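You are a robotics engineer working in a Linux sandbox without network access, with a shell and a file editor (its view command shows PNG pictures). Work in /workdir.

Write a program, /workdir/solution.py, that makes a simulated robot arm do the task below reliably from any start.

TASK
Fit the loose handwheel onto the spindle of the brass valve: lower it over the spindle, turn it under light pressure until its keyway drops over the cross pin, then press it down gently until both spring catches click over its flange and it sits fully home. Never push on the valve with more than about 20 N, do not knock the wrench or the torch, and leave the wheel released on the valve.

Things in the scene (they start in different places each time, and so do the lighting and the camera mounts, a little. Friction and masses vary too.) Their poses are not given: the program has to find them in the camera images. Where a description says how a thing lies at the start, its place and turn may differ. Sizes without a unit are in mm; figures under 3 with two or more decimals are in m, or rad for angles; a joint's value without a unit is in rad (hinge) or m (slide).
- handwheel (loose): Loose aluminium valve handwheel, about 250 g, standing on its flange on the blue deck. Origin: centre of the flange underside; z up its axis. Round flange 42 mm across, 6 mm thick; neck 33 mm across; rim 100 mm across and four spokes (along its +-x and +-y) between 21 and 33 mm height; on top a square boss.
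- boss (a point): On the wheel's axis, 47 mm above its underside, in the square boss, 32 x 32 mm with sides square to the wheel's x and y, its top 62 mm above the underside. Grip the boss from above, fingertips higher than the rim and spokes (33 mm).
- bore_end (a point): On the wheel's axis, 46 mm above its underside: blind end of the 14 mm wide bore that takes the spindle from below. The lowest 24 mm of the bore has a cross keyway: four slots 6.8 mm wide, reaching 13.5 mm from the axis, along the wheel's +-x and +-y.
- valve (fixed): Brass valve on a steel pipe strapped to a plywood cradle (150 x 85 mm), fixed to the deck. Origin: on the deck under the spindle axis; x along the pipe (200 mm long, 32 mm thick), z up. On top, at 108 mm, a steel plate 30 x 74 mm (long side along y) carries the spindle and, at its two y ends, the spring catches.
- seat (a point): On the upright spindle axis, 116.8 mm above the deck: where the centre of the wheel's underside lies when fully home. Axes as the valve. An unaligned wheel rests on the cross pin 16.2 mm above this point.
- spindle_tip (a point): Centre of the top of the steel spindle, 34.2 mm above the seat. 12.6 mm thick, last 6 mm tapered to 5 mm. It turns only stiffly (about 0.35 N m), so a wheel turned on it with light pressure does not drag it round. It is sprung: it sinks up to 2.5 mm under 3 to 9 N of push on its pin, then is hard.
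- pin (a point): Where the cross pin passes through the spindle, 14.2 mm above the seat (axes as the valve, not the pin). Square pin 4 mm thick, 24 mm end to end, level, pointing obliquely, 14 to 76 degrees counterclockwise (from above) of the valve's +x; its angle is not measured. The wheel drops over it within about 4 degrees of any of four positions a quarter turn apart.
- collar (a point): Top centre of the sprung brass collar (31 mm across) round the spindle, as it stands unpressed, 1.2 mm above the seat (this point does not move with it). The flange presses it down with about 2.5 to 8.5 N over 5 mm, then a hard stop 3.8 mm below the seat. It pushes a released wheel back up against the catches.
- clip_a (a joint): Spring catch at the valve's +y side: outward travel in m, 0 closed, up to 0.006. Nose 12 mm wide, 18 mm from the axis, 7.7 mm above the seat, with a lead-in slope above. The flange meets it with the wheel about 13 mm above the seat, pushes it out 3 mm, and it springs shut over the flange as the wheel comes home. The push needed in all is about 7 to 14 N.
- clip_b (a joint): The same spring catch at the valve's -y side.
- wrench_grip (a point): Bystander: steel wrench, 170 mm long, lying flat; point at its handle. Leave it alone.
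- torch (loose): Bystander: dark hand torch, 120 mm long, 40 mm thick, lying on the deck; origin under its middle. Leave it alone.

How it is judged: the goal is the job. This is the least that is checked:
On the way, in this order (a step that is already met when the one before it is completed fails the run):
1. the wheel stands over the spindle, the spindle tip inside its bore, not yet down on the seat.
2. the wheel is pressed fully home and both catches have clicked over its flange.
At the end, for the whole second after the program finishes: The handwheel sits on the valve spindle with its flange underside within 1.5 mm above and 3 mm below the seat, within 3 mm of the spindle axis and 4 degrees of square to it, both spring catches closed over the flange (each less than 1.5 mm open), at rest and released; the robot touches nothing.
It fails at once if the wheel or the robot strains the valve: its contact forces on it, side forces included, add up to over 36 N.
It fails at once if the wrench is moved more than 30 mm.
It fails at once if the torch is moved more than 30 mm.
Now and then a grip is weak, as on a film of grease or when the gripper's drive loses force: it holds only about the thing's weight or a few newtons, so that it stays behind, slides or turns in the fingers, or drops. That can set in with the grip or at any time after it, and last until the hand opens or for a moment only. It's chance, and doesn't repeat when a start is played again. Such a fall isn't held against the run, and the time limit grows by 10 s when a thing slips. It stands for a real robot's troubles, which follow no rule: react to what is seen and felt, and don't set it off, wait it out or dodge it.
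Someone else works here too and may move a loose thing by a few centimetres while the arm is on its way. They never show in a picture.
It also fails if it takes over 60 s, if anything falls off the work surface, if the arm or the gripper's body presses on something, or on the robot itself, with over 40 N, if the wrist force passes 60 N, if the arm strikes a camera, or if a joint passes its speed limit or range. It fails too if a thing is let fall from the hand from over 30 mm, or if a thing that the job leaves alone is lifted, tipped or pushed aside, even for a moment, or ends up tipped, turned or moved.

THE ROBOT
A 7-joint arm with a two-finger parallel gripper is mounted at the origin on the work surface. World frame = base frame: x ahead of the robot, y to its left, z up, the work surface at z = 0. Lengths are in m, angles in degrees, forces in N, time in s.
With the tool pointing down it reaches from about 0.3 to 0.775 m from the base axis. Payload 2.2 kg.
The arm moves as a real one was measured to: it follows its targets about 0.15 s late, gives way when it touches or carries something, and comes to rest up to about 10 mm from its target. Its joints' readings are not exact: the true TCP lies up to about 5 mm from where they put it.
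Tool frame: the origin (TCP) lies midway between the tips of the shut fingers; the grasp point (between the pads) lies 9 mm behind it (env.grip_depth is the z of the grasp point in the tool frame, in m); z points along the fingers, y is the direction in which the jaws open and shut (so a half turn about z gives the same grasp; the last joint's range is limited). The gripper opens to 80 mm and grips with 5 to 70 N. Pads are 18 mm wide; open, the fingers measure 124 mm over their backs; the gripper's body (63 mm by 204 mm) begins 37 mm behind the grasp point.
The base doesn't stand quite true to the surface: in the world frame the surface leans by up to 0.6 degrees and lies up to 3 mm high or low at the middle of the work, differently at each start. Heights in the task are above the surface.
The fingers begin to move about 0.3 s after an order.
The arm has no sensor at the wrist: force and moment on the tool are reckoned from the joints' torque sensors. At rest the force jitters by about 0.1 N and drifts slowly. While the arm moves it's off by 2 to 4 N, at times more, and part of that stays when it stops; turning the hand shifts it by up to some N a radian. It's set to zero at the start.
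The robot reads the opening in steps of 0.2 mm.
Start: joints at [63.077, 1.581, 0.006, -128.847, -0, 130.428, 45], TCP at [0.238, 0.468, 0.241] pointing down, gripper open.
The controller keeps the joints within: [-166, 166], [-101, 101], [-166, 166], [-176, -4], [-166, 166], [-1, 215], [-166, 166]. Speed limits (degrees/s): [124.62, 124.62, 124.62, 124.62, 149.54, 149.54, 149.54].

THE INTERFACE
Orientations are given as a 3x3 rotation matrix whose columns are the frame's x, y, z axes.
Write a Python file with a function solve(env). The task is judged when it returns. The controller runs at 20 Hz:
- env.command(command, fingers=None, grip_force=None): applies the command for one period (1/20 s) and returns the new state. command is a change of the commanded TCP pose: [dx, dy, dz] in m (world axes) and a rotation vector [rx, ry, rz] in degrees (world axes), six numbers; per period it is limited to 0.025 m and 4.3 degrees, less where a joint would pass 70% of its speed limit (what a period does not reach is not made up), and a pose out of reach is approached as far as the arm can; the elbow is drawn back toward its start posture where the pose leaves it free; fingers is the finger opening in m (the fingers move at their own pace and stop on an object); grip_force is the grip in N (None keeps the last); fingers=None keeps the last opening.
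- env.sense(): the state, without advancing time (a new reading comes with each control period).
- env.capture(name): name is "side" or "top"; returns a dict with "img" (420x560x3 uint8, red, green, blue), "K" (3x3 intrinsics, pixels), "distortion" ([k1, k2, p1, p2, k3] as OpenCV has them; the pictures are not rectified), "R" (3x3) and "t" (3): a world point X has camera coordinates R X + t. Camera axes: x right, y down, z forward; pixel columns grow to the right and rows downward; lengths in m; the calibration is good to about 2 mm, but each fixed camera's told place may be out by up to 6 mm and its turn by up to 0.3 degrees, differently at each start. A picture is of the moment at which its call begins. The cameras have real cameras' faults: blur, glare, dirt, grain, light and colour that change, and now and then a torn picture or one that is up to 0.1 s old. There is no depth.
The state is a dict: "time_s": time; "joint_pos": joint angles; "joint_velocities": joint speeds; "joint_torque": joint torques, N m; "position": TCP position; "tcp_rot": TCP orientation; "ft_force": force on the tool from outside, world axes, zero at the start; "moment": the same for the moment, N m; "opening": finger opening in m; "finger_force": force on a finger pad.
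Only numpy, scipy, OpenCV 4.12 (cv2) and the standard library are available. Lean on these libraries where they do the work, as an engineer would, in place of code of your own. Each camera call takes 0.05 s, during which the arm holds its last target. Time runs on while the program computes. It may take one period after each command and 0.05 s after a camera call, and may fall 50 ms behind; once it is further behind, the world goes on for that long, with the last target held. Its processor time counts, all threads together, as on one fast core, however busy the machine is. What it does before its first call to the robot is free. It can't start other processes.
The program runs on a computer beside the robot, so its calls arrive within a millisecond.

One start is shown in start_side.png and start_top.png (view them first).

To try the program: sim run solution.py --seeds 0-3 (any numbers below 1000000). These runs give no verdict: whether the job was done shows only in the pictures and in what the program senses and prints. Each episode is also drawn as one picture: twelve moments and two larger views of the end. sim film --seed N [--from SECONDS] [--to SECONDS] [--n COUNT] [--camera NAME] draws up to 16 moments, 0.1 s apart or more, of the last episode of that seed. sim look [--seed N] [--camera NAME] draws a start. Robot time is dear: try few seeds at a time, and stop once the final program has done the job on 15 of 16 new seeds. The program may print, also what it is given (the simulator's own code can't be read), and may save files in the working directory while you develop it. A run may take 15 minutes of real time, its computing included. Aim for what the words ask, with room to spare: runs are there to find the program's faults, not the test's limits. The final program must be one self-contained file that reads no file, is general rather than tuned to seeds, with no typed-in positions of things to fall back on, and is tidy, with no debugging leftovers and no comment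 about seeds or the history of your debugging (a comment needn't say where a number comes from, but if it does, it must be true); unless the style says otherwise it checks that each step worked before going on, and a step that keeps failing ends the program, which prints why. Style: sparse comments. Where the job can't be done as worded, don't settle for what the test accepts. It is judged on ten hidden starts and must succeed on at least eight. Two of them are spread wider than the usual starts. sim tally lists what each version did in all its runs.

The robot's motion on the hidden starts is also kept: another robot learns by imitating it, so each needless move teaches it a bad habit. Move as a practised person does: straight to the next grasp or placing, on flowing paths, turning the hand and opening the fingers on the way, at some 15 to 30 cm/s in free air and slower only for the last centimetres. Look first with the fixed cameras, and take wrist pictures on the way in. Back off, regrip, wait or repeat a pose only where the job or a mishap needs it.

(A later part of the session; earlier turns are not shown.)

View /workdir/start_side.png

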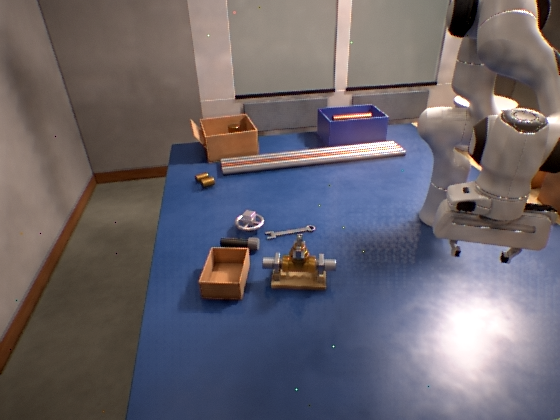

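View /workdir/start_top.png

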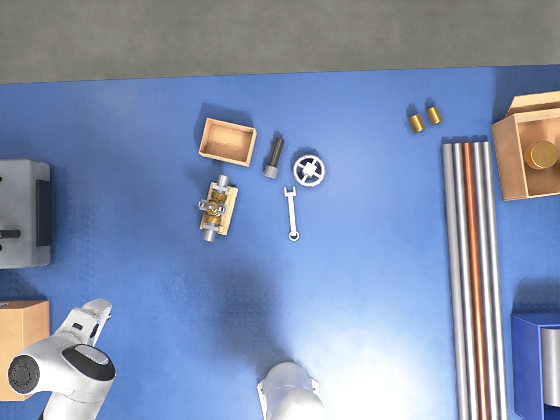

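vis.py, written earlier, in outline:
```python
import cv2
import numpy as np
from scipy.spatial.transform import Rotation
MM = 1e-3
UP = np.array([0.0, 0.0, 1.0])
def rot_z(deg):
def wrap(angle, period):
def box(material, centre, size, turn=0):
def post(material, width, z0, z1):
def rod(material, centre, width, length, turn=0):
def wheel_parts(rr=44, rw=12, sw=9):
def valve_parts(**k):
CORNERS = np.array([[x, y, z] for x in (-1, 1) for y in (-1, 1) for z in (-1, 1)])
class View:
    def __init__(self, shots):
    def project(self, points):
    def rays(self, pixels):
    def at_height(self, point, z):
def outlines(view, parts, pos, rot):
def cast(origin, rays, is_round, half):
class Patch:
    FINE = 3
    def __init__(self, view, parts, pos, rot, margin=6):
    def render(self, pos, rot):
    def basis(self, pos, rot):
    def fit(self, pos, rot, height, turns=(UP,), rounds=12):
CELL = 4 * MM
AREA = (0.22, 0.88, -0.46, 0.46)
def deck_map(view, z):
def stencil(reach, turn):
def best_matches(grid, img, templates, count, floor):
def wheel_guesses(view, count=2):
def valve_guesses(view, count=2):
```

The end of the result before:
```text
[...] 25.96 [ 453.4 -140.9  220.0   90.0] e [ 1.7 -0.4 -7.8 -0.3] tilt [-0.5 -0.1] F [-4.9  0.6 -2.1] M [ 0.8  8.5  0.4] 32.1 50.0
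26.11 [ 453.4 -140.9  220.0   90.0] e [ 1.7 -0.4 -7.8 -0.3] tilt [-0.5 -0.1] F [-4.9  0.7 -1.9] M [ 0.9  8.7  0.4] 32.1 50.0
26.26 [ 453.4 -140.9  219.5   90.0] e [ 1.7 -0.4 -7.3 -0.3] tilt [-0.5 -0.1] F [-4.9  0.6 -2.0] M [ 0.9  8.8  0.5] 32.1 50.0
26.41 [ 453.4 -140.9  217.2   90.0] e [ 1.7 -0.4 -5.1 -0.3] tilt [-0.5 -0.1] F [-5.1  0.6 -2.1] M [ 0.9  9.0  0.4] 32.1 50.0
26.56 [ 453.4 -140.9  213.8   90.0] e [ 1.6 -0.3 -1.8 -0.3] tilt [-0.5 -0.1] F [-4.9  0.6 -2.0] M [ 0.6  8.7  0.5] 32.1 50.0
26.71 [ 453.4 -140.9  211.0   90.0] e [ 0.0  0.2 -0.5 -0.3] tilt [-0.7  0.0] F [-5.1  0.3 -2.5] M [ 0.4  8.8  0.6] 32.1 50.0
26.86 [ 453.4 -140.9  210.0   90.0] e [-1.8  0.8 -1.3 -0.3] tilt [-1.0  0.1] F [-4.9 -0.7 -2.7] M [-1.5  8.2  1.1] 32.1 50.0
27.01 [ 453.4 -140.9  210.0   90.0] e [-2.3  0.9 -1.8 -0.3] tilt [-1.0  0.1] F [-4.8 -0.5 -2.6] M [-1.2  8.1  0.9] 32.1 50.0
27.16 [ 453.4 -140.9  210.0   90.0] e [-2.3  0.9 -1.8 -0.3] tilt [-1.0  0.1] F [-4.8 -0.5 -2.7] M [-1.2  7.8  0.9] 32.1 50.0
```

```bash
cd /workdir; cat > z2.py <<'E'
import pickle
from vis import *
rows=[]
for sd in (0,7):
  L,C=pickle.load(open(f'data/e1_{sd}.pkl','rb'))
  for n in ('top','side'):
    T=[]
    for k in ('above','grip','lift','y0','y45','y90'):
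        v=View(C[k][n]); u=v.project(C[k]['s']['position']-.02*UP)
        im=cv2.getRectSubPix(v.img,(100,100),tuple(u.round()+.5)).astype(np.uint8)[...,::-1]
        T.append(cv2.resize(im,(330,330),interpolation=cv2.INTER_CUBIC))
    rows.append(np.hstack(T))
cv2.imwrite('pics/z.png',np.vstack(rows))
E
python3 z2.py
```

View /workdir/pics/z.png

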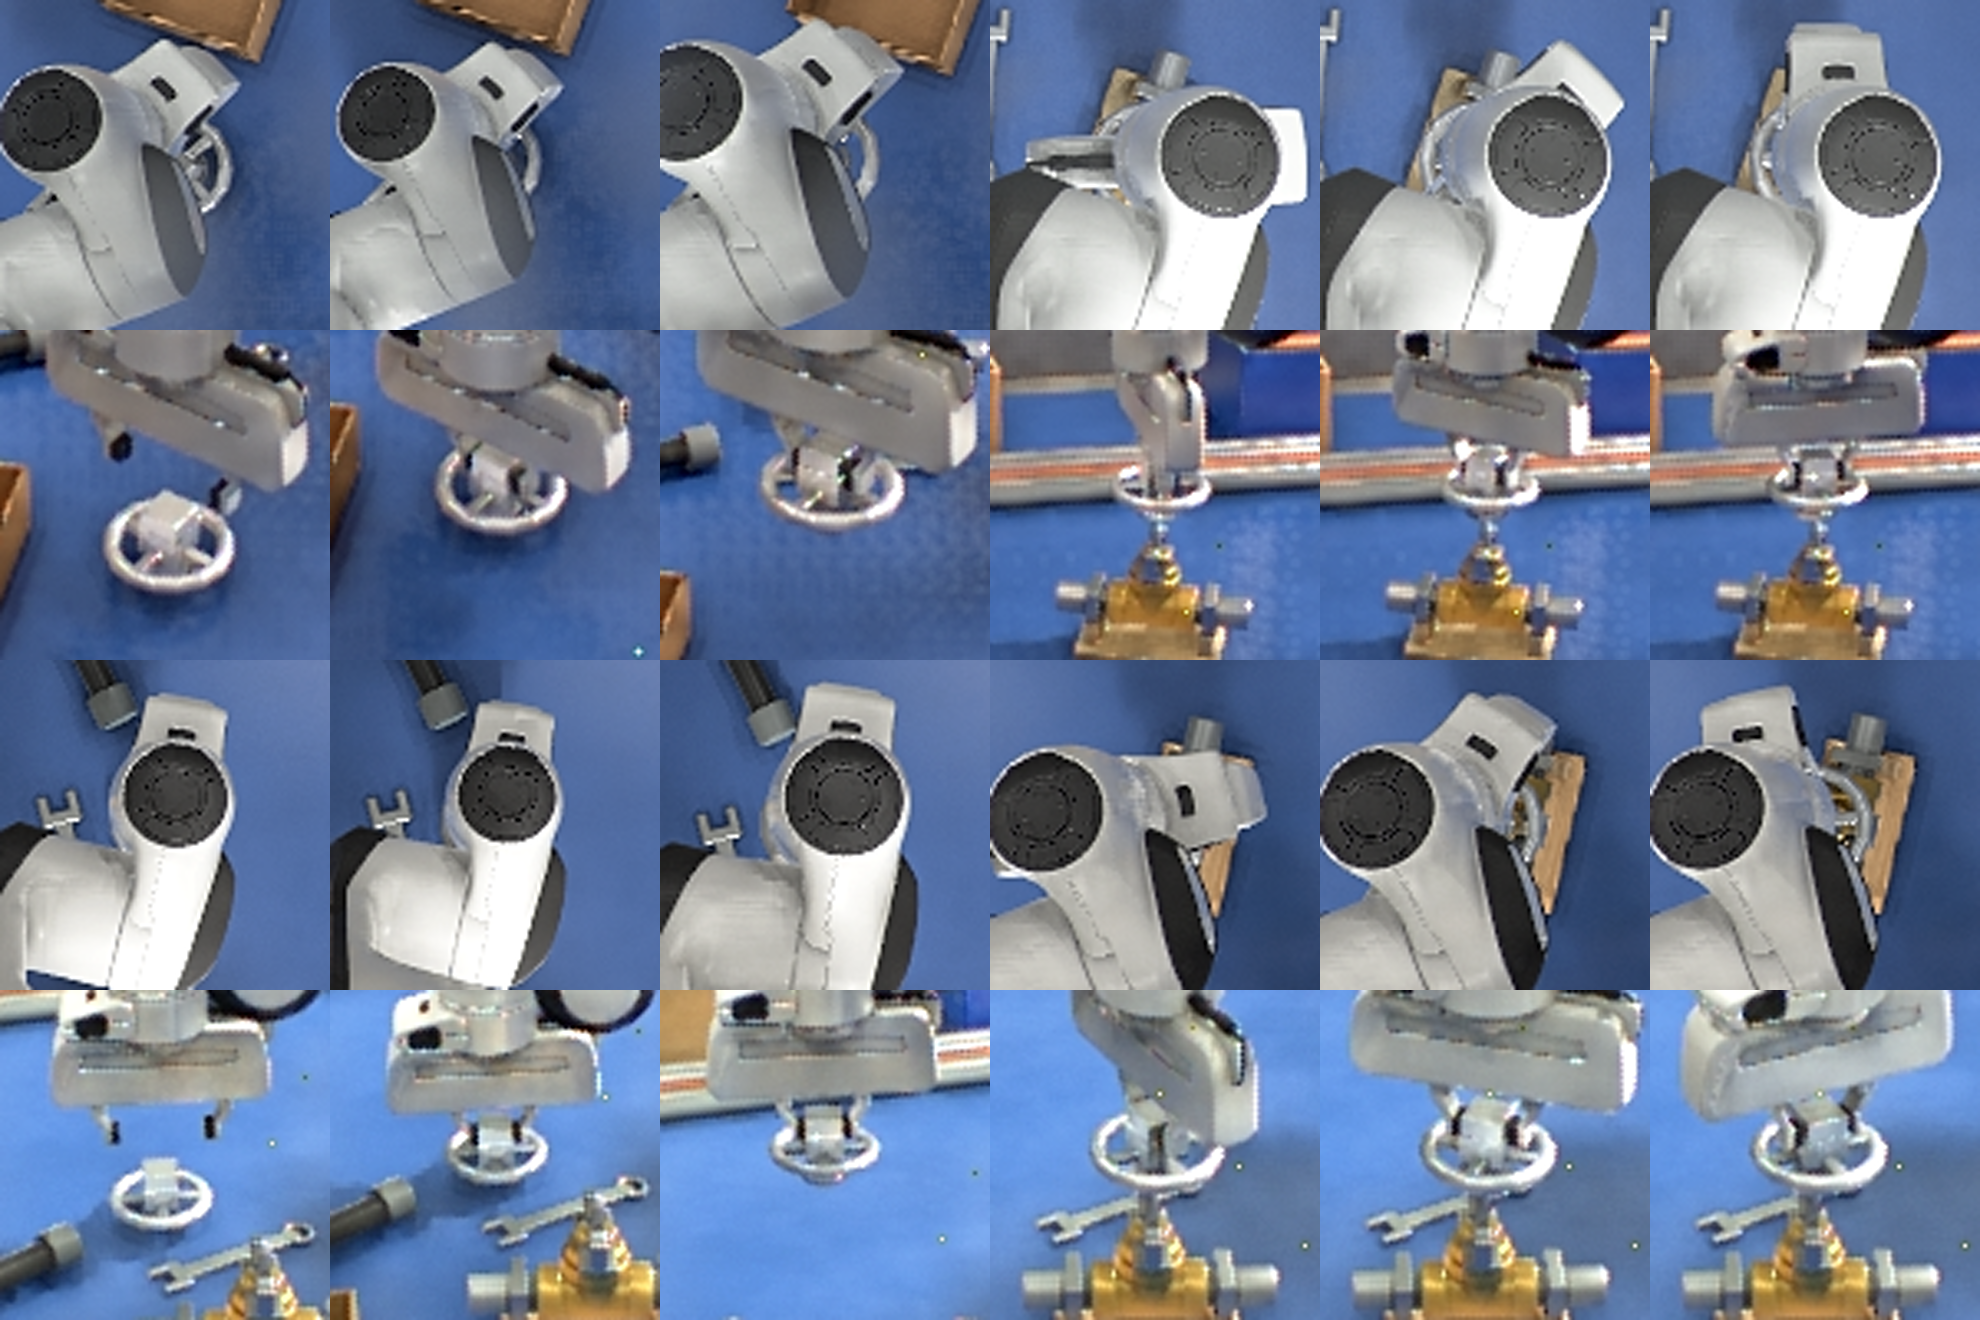

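```bash
cd /workdir; cat > kin.py <<'E'
from vis import *
LINKS = [(0, 0, 0.333), (0, -90, 0), (0, 90, 0.316), (0.0825, 90, 0), (-0.0825, -90, 0.384), (0, 90, 0), (0.088, 90, 0)]
def jacobian(state):
    rot, pos, columns = np.eye(3), np.zeros(3), []
    for (a, twist, d), q in zip(LINKS, state["joint_pos"]):
        pos = pos + a * rot[:, 0]
        rot = rot @ Rotation.from_euler("XZ", (twist, q), degrees=True).as_matrix()
        pos = pos + d * rot[:, 2]
        columns.append(np.r_[np.cross(rot[:, 2], state["position"] - pos), rot[:, 2]])
    jacobian.last=rot.T@(state['position']-pos)
    return np.array(columns).T
E
cat > t2.py <<'E'
import pickle
from kin import *
from scipy.optimize import least_squares
np.set_printoptions(precision=2,suppress=True,linewidth=200)
for sd in (0,7):
    L,C=pickle.load(open(f'data/e1_{sd}.pkl','rb')); A=[]
    for c,s in L:
        J=jacobian(s); tau=J.T@np.r_[s['ft_force'],s['moment']]
        A.append(np.r_[s['time_s'],s['ft_force'],np.linalg.lstsq(J[:3].T,tau)[0],tau,s['joint_torque'][6]])
    A=np.array(A); print(jacobian.last*1e3); print(A[::14]); print(A[A[:,0]>8.6].std(0))
def cap(v,s,h):
    R=s['tcp_rot']; c=s['position']-R[:,2]*h
    for it in range(2):
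        a=np.radians(np.arange(0,360,6)); d=np.c_[np.cos(a),np.sin(a)]; r=np.arange(18,55,.5)*MM
        P=c+(d@R[:,:2].T)[:,None]*r[:,None]
        g=cv2.remap(cv2.GaussianBlur(v.img.mean(2),(0,0),.7),v.project(P).astype(np.float32),None,cv2.INTER_CUBIC)
        e=r[np.gradient(g,axis=1).argmax(1)][:,None]*d/MM
        f=least_squares(lambda x:np.hypot(*(e-x[:2]).T)-x[2],[0,0,35],loss='cauchy',f_scale=.7); c=c+R[:,:2]@f.x[:2]*MM
    return (c-s['position']+R[:,2]*h)[:2]*1e3,f.x[2].round(2),np.mean(abs(f.fun)<1)
for sd in (0,7):
    L,C=pickle.load(open(f'data/e1_{sd}.pkl','rb'))
    for k in C: print(k,C[k]['s']['position'],*cap(View(C[k]['top']),C[k]['s'],.3))
O=[]
for i in range(20):
    d=pickle.load(open(f'data/s{i}.pkl','rb')); o=cap(View(d['top']),d['s'],.3); O.append(np.r_[o]); print(O[-1])
print(np.mean(O,0),np.std(O,0))
E
python3 t2.py
```

```text
[  0.   -0.  219.2]
[[ 0.46 -0.03 -0.14  0.01 -0.03 -0.16 -0.   -0.03  0.02 -0.03 -0.06  0.   -0.04  0.    0.05]
 [ 1.16 -0.24  0.18 -0.42 -0.21  0.22 -0.39  0.15  0.19  0.15 -0.14  0.03 -0.    0.01 -0.39]
 [ 1.86  1.26 -0.01 -0.85  1.65  0.16 -0.69 -0.49  0.15 -0.53  0.28 -0.1   0.34  0.06 -0.4 ]
 [ 2.56  2.38 -0.93 -1.35  3.1  -0.83 -1.27 -1.23  0.31 -1.4   0.44 -0.26  0.57  0.07 -0.4 ]
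 [ 3.26  2.87 -0.8  -1.18  3.84 -0.72 -1.06 -1.35 -0.02 -1.58  0.83 -0.28  0.8   0.11 -0.31]
 [ 4.26  2.76 -0.71 -0.74  3.7  -0.62 -0.61 -1.26 -0.32 -1.5   1.   -0.27  0.82  0.1  -0.1 ]
 [ 4.96  0.6  -0.16 -2.41  0.93 -0.12 -2.39 -0.26  1.31 -0.31 -0.57 -0.1   0.04  0.02  0.11]
 [ 5.96  0.29 -1.04 -1.3   0.37 -1.12 -1.33 -0.66  0.91 -0.84 -0.59 -0.24 -0.12 -0.02  0.37]
 [ 6.66  0.2  -0.88 -1.22  0.28 -0.96 -1.24 -0.57  0.85 -0.71 -0.56 -0.19 -0.12 -0.    0.38]
 [ 7.66  1.05 -0.26 -5.41  1.5  -0.25 -5.37 -0.49  3.11 -0.55 -1.5  -0.13 -0.09  0.05  0.32]
 [ 8.36  0.89 -1.47 -1.27  1.02 -1.57 -1.27 -1.14  0.8  -1.24 -0.47 -0.38 -0.03  0.02  0.36]
 [ 9.06  1.2  -0.31 -3.13  1.6  -0.29 -3.   -0.56  1.77 -0.6  -0.88 -0.2   0.09  0.05  0.33]
 [10.06  1.83  1.67 -3.18  2.71  1.92 -2.81  0.51  1.26  0.56 -0.04  0.22  0.65  0.06 -0.46]
 [10.76 -0.01 -0.91 -2.59  0.21 -0.97 -2.51 -0.47  1.19 -0.46 -0.92 -0.14 -0.08  0.02 -0.36]
 [11.46 -0.18 -0.9  -5.05  0.22 -1.   -5.01 -0.41  2.24 -0.42 -1.83 -0.26 -0.23 -0.02 -0.34]
 [12.46  0.28 -0.18 -4.95  0.67 -0.34 -4.72 -0.06  2.07 -0.07 -1.63 -0.07 -0.11  0.02 -0.39]
 [13.16  3.86 -1.5  -3.46  5.1  -2.23 -2.48 -0.31  0.34 -0.31  1.25  0.04  1.42  0.17  0.27]
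 [13.86  3.87 -4.59 -3.65  5.45 -5.59 -2.59 -1.77  0.24 -1.74  1.76 -0.53  1.78  0.24  0.12]
 [14.86  3.87 -4.28 -3.55  5.34 -5.24 -2.51 -1.64  0.22 -1.61  1.7  -0.46  1.72  0.25 -0.8 ]
 [15.56  1.09 -2.11 -4.15  1.84 -2.33 -3.71 -0.79  1.4  -0.77 -0.51 -0.39  0.44 -0.01 -0.27]
 [16.56  1.88 -0.23 -4.17  2.55 -0.6  -3.62  0.07  1.31  0.07 -0.41  0.09  0.51  0.08 -0.47]
 [17.26 -1.84 -0.16 -3.99 -2.08  0.03 -4.24 -0.26  2.3  -0.26 -2.54 -0.21 -0.88 -0.06 -0.34]
 [17.96 -5.45 -0.92 -5.58 -6.4  -0.4  -6.47 -1.04  3.97 -1.03 -5.09 -0.62 -2.19 -0.13 -0.25]
 [18.96 -4.73 -1.48 -5.43 -5.42 -1.02 -6.12 -1.18  3.65 -1.16 -4.5  -0.7  -1.84 -0.14 -0.18]
 [19.66 -4.67 -0.91 -5.42 -5.43 -0.47 -6.12 -0.94  3.67 -0.92 -4.58 -0.57 -1.89 -0.12 -0.18]
 [20.36 -4.31 -0.59 -4.76 -5.04 -0.2  -5.42 -0.77  3.26 -0.75 -4.16 -0.46 -1.74 -0.09 -0.29]
 [21.06 -3.51 -0.62 -4.83 -4.06 -0.3  -5.34 -0.68  3.07 -0.66 -3.73 -0.41 -1.47 -0.08 -0.25]
 [21.76 -3.67  0.31 -4.41 -4.43  0.59 -5.03 -0.34  3.02 -0.33 -3.86 -0.21 -1.63 -0.03 -0.24]
 [22.46 -3.65  0.96 -4.06 -4.52  1.22 -4.74 -0.05  2.92 -0.05 -3.85 -0.05 -1.69 -0.01  0.01]
 [23.16 -3.61  0.95 -4.41 -4.41  1.18 -5.03 -0.05  3.04 -0.05 -3.93 -0.05 -1.67 -0.   -0.11]
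 [23.86 -4.03  0.34 -3.95 -4.93  0.69 -4.69 -0.39  2.94 -0.38 -3.92 -0.22 -1.76 -0.04 -0.33]
 [24.56 -4.5   0.93 -3.71 -5.6   1.32 -4.59 -0.19  3.02 -0.19 -4.22 -0.12 -1.99 -0.03 -0.12]
 [25.26 -5.1   1.1  -3.54 -6.4   1.53 -4.56 -0.2   3.13 -0.2  -4.54 -0.13 -2.23 -0.02 -0.11]
 [25.96 -4.93  0.58 -2.09 -6.28  1.06 -3.19 -0.39  2.42 -0.38 -3.84 -0.22 -2.09 -0.04 -0.09]
 [26.66 -5.15  0.3  -2.24 -6.51  0.83 -3.36 -0.52  2.53 -0.5  -3.98 -0.33 -2.15 -0.06 -0.07]]
[5.41 3.18 1.44 0.97 4.07 1.77 1.21 0.5  1.06 0.5  2.09 0.23 1.29 0.1  0.25]
[  0.   -0.  219.2]
[[ 0.44  0.03  0.06 -0.02  0.03  0.07 -0.02  0.    0.    0.    0.02  0.    0.02 -0.    0.05]
 [ 1.14  0.09  1.92 -0.69  0.37  2.2  -0.42  0.43 -0.06  0.43  0.64  0.18  0.53  0.05 -0.47]
 [ 1.84 -0.25  0.4   0.07 -0.22  0.4   0.19  0.2  -0.11  0.19  0.04  0.08  0.04  0.01 -0.39]
 [ 2.54 -0.71  1.56 -0.09 -1.04  1.61  0.04  0.76  0.07  0.89 -0.44  0.16 -0.33  0.01 -0.31]
 [ 3.24  0.54  1.75  0.59  0.42  1.68  0.82  0.85 -0.6   0.95  0.52  0.27  0.08  0.09 -0.35]
 [ 4.24 -0.2   0.8  -0.01 -0.25  0.83  0.    0.42  0.02  0.47 -0.12  0.05 -0.1  -0.    0.13]
 [ 4.94 -0.01  0.51  1.15 -0.15  0.54  1.17  0.24 -0.57  0.3   0.3   0.07  0.    0.02 -0.03]
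 [ 5.94 -0.62  1.    1.77 -0.93  1.11  1.73  0.5  -0.64  0.62  0.07  0.08 -0.19 -0.    0.38]
 [ 6.64 -0.79  0.86  2.93 -1.16  0.93  2.85  0.4  -1.16  0.48  0.31  0.09 -0.15  0.02  0.36]
 [ 7.64  0.29  1.02 -1.38  0.07  1.04 -1.39  0.49  0.72  0.7  -0.4   0.16 -0.2   0.06  0.31]
 [ 8.34  0.21 -0.98 -1.17  0.17 -0.95 -1.23 -0.49  0.64 -0.51 -0.39 -0.19 -0.07 -0.03  0.39]
 [ 9.04 -0.   -1.16 -2.17 -0.02 -1.12 -2.23 -0.58  1.19 -0.6  -0.9  -0.24 -0.19 -0.04  0.42]
 [10.04  0.83 -0.15 -1.48  0.91 -0.27 -1.43 -0.14  0.64 -0.14 -0.21  0.02  0.09  0.06  0.33]
 [10.74 -1.36  0.   -3.21 -1.69  0.06 -3.37  0.3   2.    0.27 -2.06 -0.07 -0.72 -0.09  0.44]
 [11.44  1.26 -0.64 -2.82  1.39 -0.72 -2.7  -0.64  1.28 -0.69 -0.72 -0.19  0.01  0.05  0.33]
 [12.44  1.79 -1.25 -2.99  1.96 -1.35 -2.81 -1.06  1.3  -1.13 -0.66 -0.33  0.08  0.05  0.28]
 [13.14 -0.01 -0.91 -1.7  -0.08 -0.95 -1.74 -0.45  0.99 -0.47 -0.91 -0.12 -0.27 -0.    0.47]
 [13.84  0.05 -2.45 -1.75  0.03 -2.71 -1.8  -1.33  1.1  -1.39 -1.19 -0.29 -0.42  0.1   0.25]
 [14.84  0.2  -3.56 -2.39  0.1  -3.96 -2.52 -1.95  1.55 -2.04 -1.66 -0.44 -0.61  0.15 -0.7 ]
 [15.54 -0.92 -1.11 -2.05 -1.25 -1.1  -2.23 -0.26  1.42 -0.28 -1.57 -0.15 -0.62 -0.09 -0.2 ]
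 [16.54 -1.1  -0.75 -1.96 -1.4  -0.74 -2.13 -0.06  1.37 -0.07 -1.53 -0.07 -0.61 -0.07 -0.3 ]
 [17.24  0.15  0.57 -2.6   0.17  0.55 -2.6   0.23  1.35  0.23 -0.93  0.07 -0.15  0.02 -0.42]
 [17.94 -1.09  1.37 -2.88 -1.22  1.3  -2.98  0.89  1.7   0.91 -1.49  0.26 -0.44  0.02 -0.39]
 [18.94 -1.49  0.65 -2.79 -1.8   0.59 -2.99  0.68  1.82  0.69 -1.82  0.14 -0.66 -0.03 -0.34]
 [19.64 -1.05  0.71 -3.97 -1.15  0.67 -4.04  0.58  2.31  0.58 -2.03  0.09 -0.57 -0.01 -0.37]
 [20.34 -0.12  1.14 -3.87  0.03  1.09 -3.8   0.53  1.99  0.53 -1.41  0.16 -0.2   0.06 -0.27]
 [21.04 -0.35  1.   -3.67 -0.27  0.96 -3.64  0.53  1.95  0.53 -1.47  0.14 -0.28  0.05 -0.3 ]
 [21.74 -0.64  0.79 -3.02 -0.7   0.76 -3.06  0.52  1.71  0.53 -1.42  0.13 -0.36  0.01 -0.35]
 [22.44 -0.46  0.87 -2.82 -0.49  0.82 -2.86  0.5   1.58  0.52 -1.25  0.16 -0.3   0.03 -0.09]
 [23.14 -0.59  1.39 -2.91 -0.57  1.34 -2.92  0.77  1.59  0.8  -1.22  0.25 -0.26  0.04 -0.25]
 [23.84 -1.23  1.32 -4.86 -1.27  1.26 -4.9   0.89  2.75  0.91 -2.34  0.19 -0.6   0.03 -0.39]
 [24.54 -1.39  0.4  -5.19 -1.52  0.39 -5.26  0.53  3.03  0.53 -2.73  0.   -0.78 -0.03 -0.12]
 [25.24 -1.59  0.45 -4.32 -1.82  0.42 -4.46  0.6   2.63  0.61 -2.49  0.06 -0.79 -0.04 -0.11]
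 [25.94 -1.92  0.39 -3.31 -2.28  0.36 -3.51  0.67  2.18  0.68 -2.27  0.09 -0.83 -0.06 -0.1 ]
 [26.64 -1.39 -0.29 -3.38 -1.69 -0.26 -3.53  0.25  2.14  0.24 -2.16 -0.09 -0.74 -0.09 -0.08]]
[5.39 0.93 1.25 0.88 1.07 1.3  0.89 0.75 0.54 0.78 0.6  0.2  0.27 0.06 0.32]
start [0.24 0.47 0.24] [ 8.34 -1.27] 33.72 0.45
above [0.59 0.27 0.1 ] [ 3.68 -3.08] 32.6 0.75
around [0.59 0.27 0.04] [ 3.24 -3.15] 32.42 0.6833333333333333
grip [0.59 0.27 0.04] [ 3.22 -2.98] 32.52 0.75
lift [0.59 0.27 0.2 ] [ 3.72 -3.5 ] 32.42 0.6333333333333333
over [ 0.46 -0.14  0.2 ] [3.3  2.98] 33.43 0.8166666666666667
y0 [ 0.45 -0.14  0.2 ] [3.4  2.63] 33.69 0.95
y45 [ 0.45 -0.14  0.2 ] [3.33 2.87] 33.48 0.8166666666666667
y90 [ 0.45 -0.14  0.2 ] [3.08 2.91] 33.44 0.7833333333333333
start [0.24 0.47 0.24] [  2.93 -11.06] 31.28 0.35
above [ 0.53 -0.04  0.1 ] [-2.52 -0.97] 33.19 0.8833333333333333
around [ 0.53 -0.04  0.04] [-2.69 -0.89] 33.2 0.9166666666666666
grip [ 0.53 -0.04  0.04] [-2.33 -0.85] 33.25 0.85
lift [ 0.53 -0.04  0.2 ] [-2.83 -0.69] 33.21 0.9333333333333333
over [0.49 0.21 0.21] [-2.33 -5.29] 32.99 0.8166666666666667
y0 [0.5  0.21 0.21] [-2.5  -5.37] 32.96 0.75
y45 [0.49 0.21 0.21] [-2.32 -5.3 ] 33.09 0.75
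y90 [0.49 0.21 0.21] [-2.29 -5.32] 33.03 0.8333333333333334
[ 8.34 -1.27 33.72  0.45]
[-1.78 -1.51 32.52  0.38]
[ 6.69 -1.98 32.59  0.43]
[ 4.17 -9.   31.1   0.32]
[ 5.48 -5.89 31.78  0.45]
[ 6.7  -7.35 31.64  0.48]
[ 2.48 -6.94 32.47  0.42]
[  2.93 -11.06  31.28   0.35]
[ 2.31 -7.15 33.26  0.38]
[14.91 -4.68 29.63  0.5 ]
[ 5.65 -6.27 32.11  0.33]
[14.28  9.57 40.72  0.17]
[ 8.25 -4.92 28.6   0.53]
[ 8.69 -0.94 32.3   0.4 ]
[-0.16 -0.73 32.16  0.42]
[ 4.18 -4.22 30.79  0.5 ]
[  1.08 -10.57  30.73   0.38]
[-2.11 -1.41 33.01  0.35]
[10.48 -9.13 28.79  0.55]
[ 7.82 -6.02 32.21  0.38]
[ 5.52 -4.57 32.07  0.41] [4.56 4.53 2.39 0.08]
```

```bash
cd /workdir; cat > t3.py <<'E'
import pickle
from kin import *
from scipy.optimize import least_squares
np.set_printoptions(precision=2,suppress=True,linewidth=200)
D=[];T=[]
for sd in (0,7):
    L,C=pickle.load(open(f'data/e1_{sd}.pkl','rb')); D+=[(sd,View(C[k]['top']),C[k]['s']) for k in ('above','grip','lift','over','y90')]
for i in range(20):
    d=pickle.load(open(f'data/s{i}.pkl','rb')); D.append((i,View(d['top']),d['s']))
E=[]
for sd,v,s in D:
    R=s['tcp_rot']@rot_z(45-s['joint_pos'][6]); c=s['position']-R[:,2]*.287
    a=np.radians(np.arange(0,360,6)); d=np.c_[np.cos(a),np.sin(a)]; r=np.arange(18,50,.25)*MM
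    P=v.project(c+(d@R[:,:2].T)[:,None]*r[:,None])
    g=cv2.remap(cv2.GaussianBlur(v.img.mean(2),(0,0),.7),P.astype(np.float32),None,cv2.INTER_CUBIC)
    g=cv2.GaussianBlur(g,(13,1),2)
    e=P[np.arange(60),np.gradient(g,axis=1).argmax(1)]; E.append((sd,v,s['position'],R,v.rays(e)))
    u=v.project(c).round(); im=cv2.resize(cv2.getRectSubPix(v.img,(49,49),tuple(u)).astype(np.uint8)[...,::-1],None,fx=6,fy=6,interpolation=cv2.INTER_CUBIC)
    for p in e: cv2.circle(im,tuple(((p-u+24.5)*6).astype(int)),1,(0,0,255),-1)
    T.append(im)
cv2.imwrite('pics/z.png',np.vstack([np.hstack(T[i:i+6]) for i in range(0,24,6)]))
def f(x):
    o=[]
    for sd,v,p,R,ray in E:
        c=p+R@x[:3]*MM+np.r_[x[6+2*sd:8+2*sd],0]*MM; n=R@np.r_[x[3:5],1]
        P=v.eye+ray*((c-v.eye)@n/(ray@n))[:,None]; o.append(np.linalg.norm(P-c,axis=1)/MM-x[5])
    return np.r_[np.concatenate(o),x[6:]/20]
x=np.r_[0,0,-287,0,0,33,np.zeros(40)]
for sc in (3,.6): r=least_squares(f,x,loss='cauchy',f_scale=sc,x_scale='jac'); x=r.x
print(x[:6],x[6:].reshape(-1,2).T,(abs(r.fun[:-40])<1).reshape(-1,60).mean(1))
E
python3 t3.py
```

View /workdir/pics/z.png

```text
[  -8.02   -0.18 -298.21   -0.18    0.01   33.58] [[11.03  0.88  9.32  7.06  8.17  9.01  4.84  5.22  5.55 14.61  8.5  14.44  6.39 11.2   2.31  5.57  1.96  1.5   9.06 10.85]
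 [ 0.52  7.17  4.44 -0.61  1.54  0.5  -0.18 -2.15 -1.33  4.24  1.5   7.17  3.92  6.03  5.98  4.28 -2.35  6.   -0.39  2.02]] [0.87 0.95 0.93 0.85 0.85 0.8  0.83 0.83 0.87 0.88 0.18 0.98 0.83 0.97 0.88 0.78 0.82 0.57 0.67 0.65 0.98 0.22 0.63 0.97 0.8  1.   0.87 0.98 0.67 0.9 ]
```

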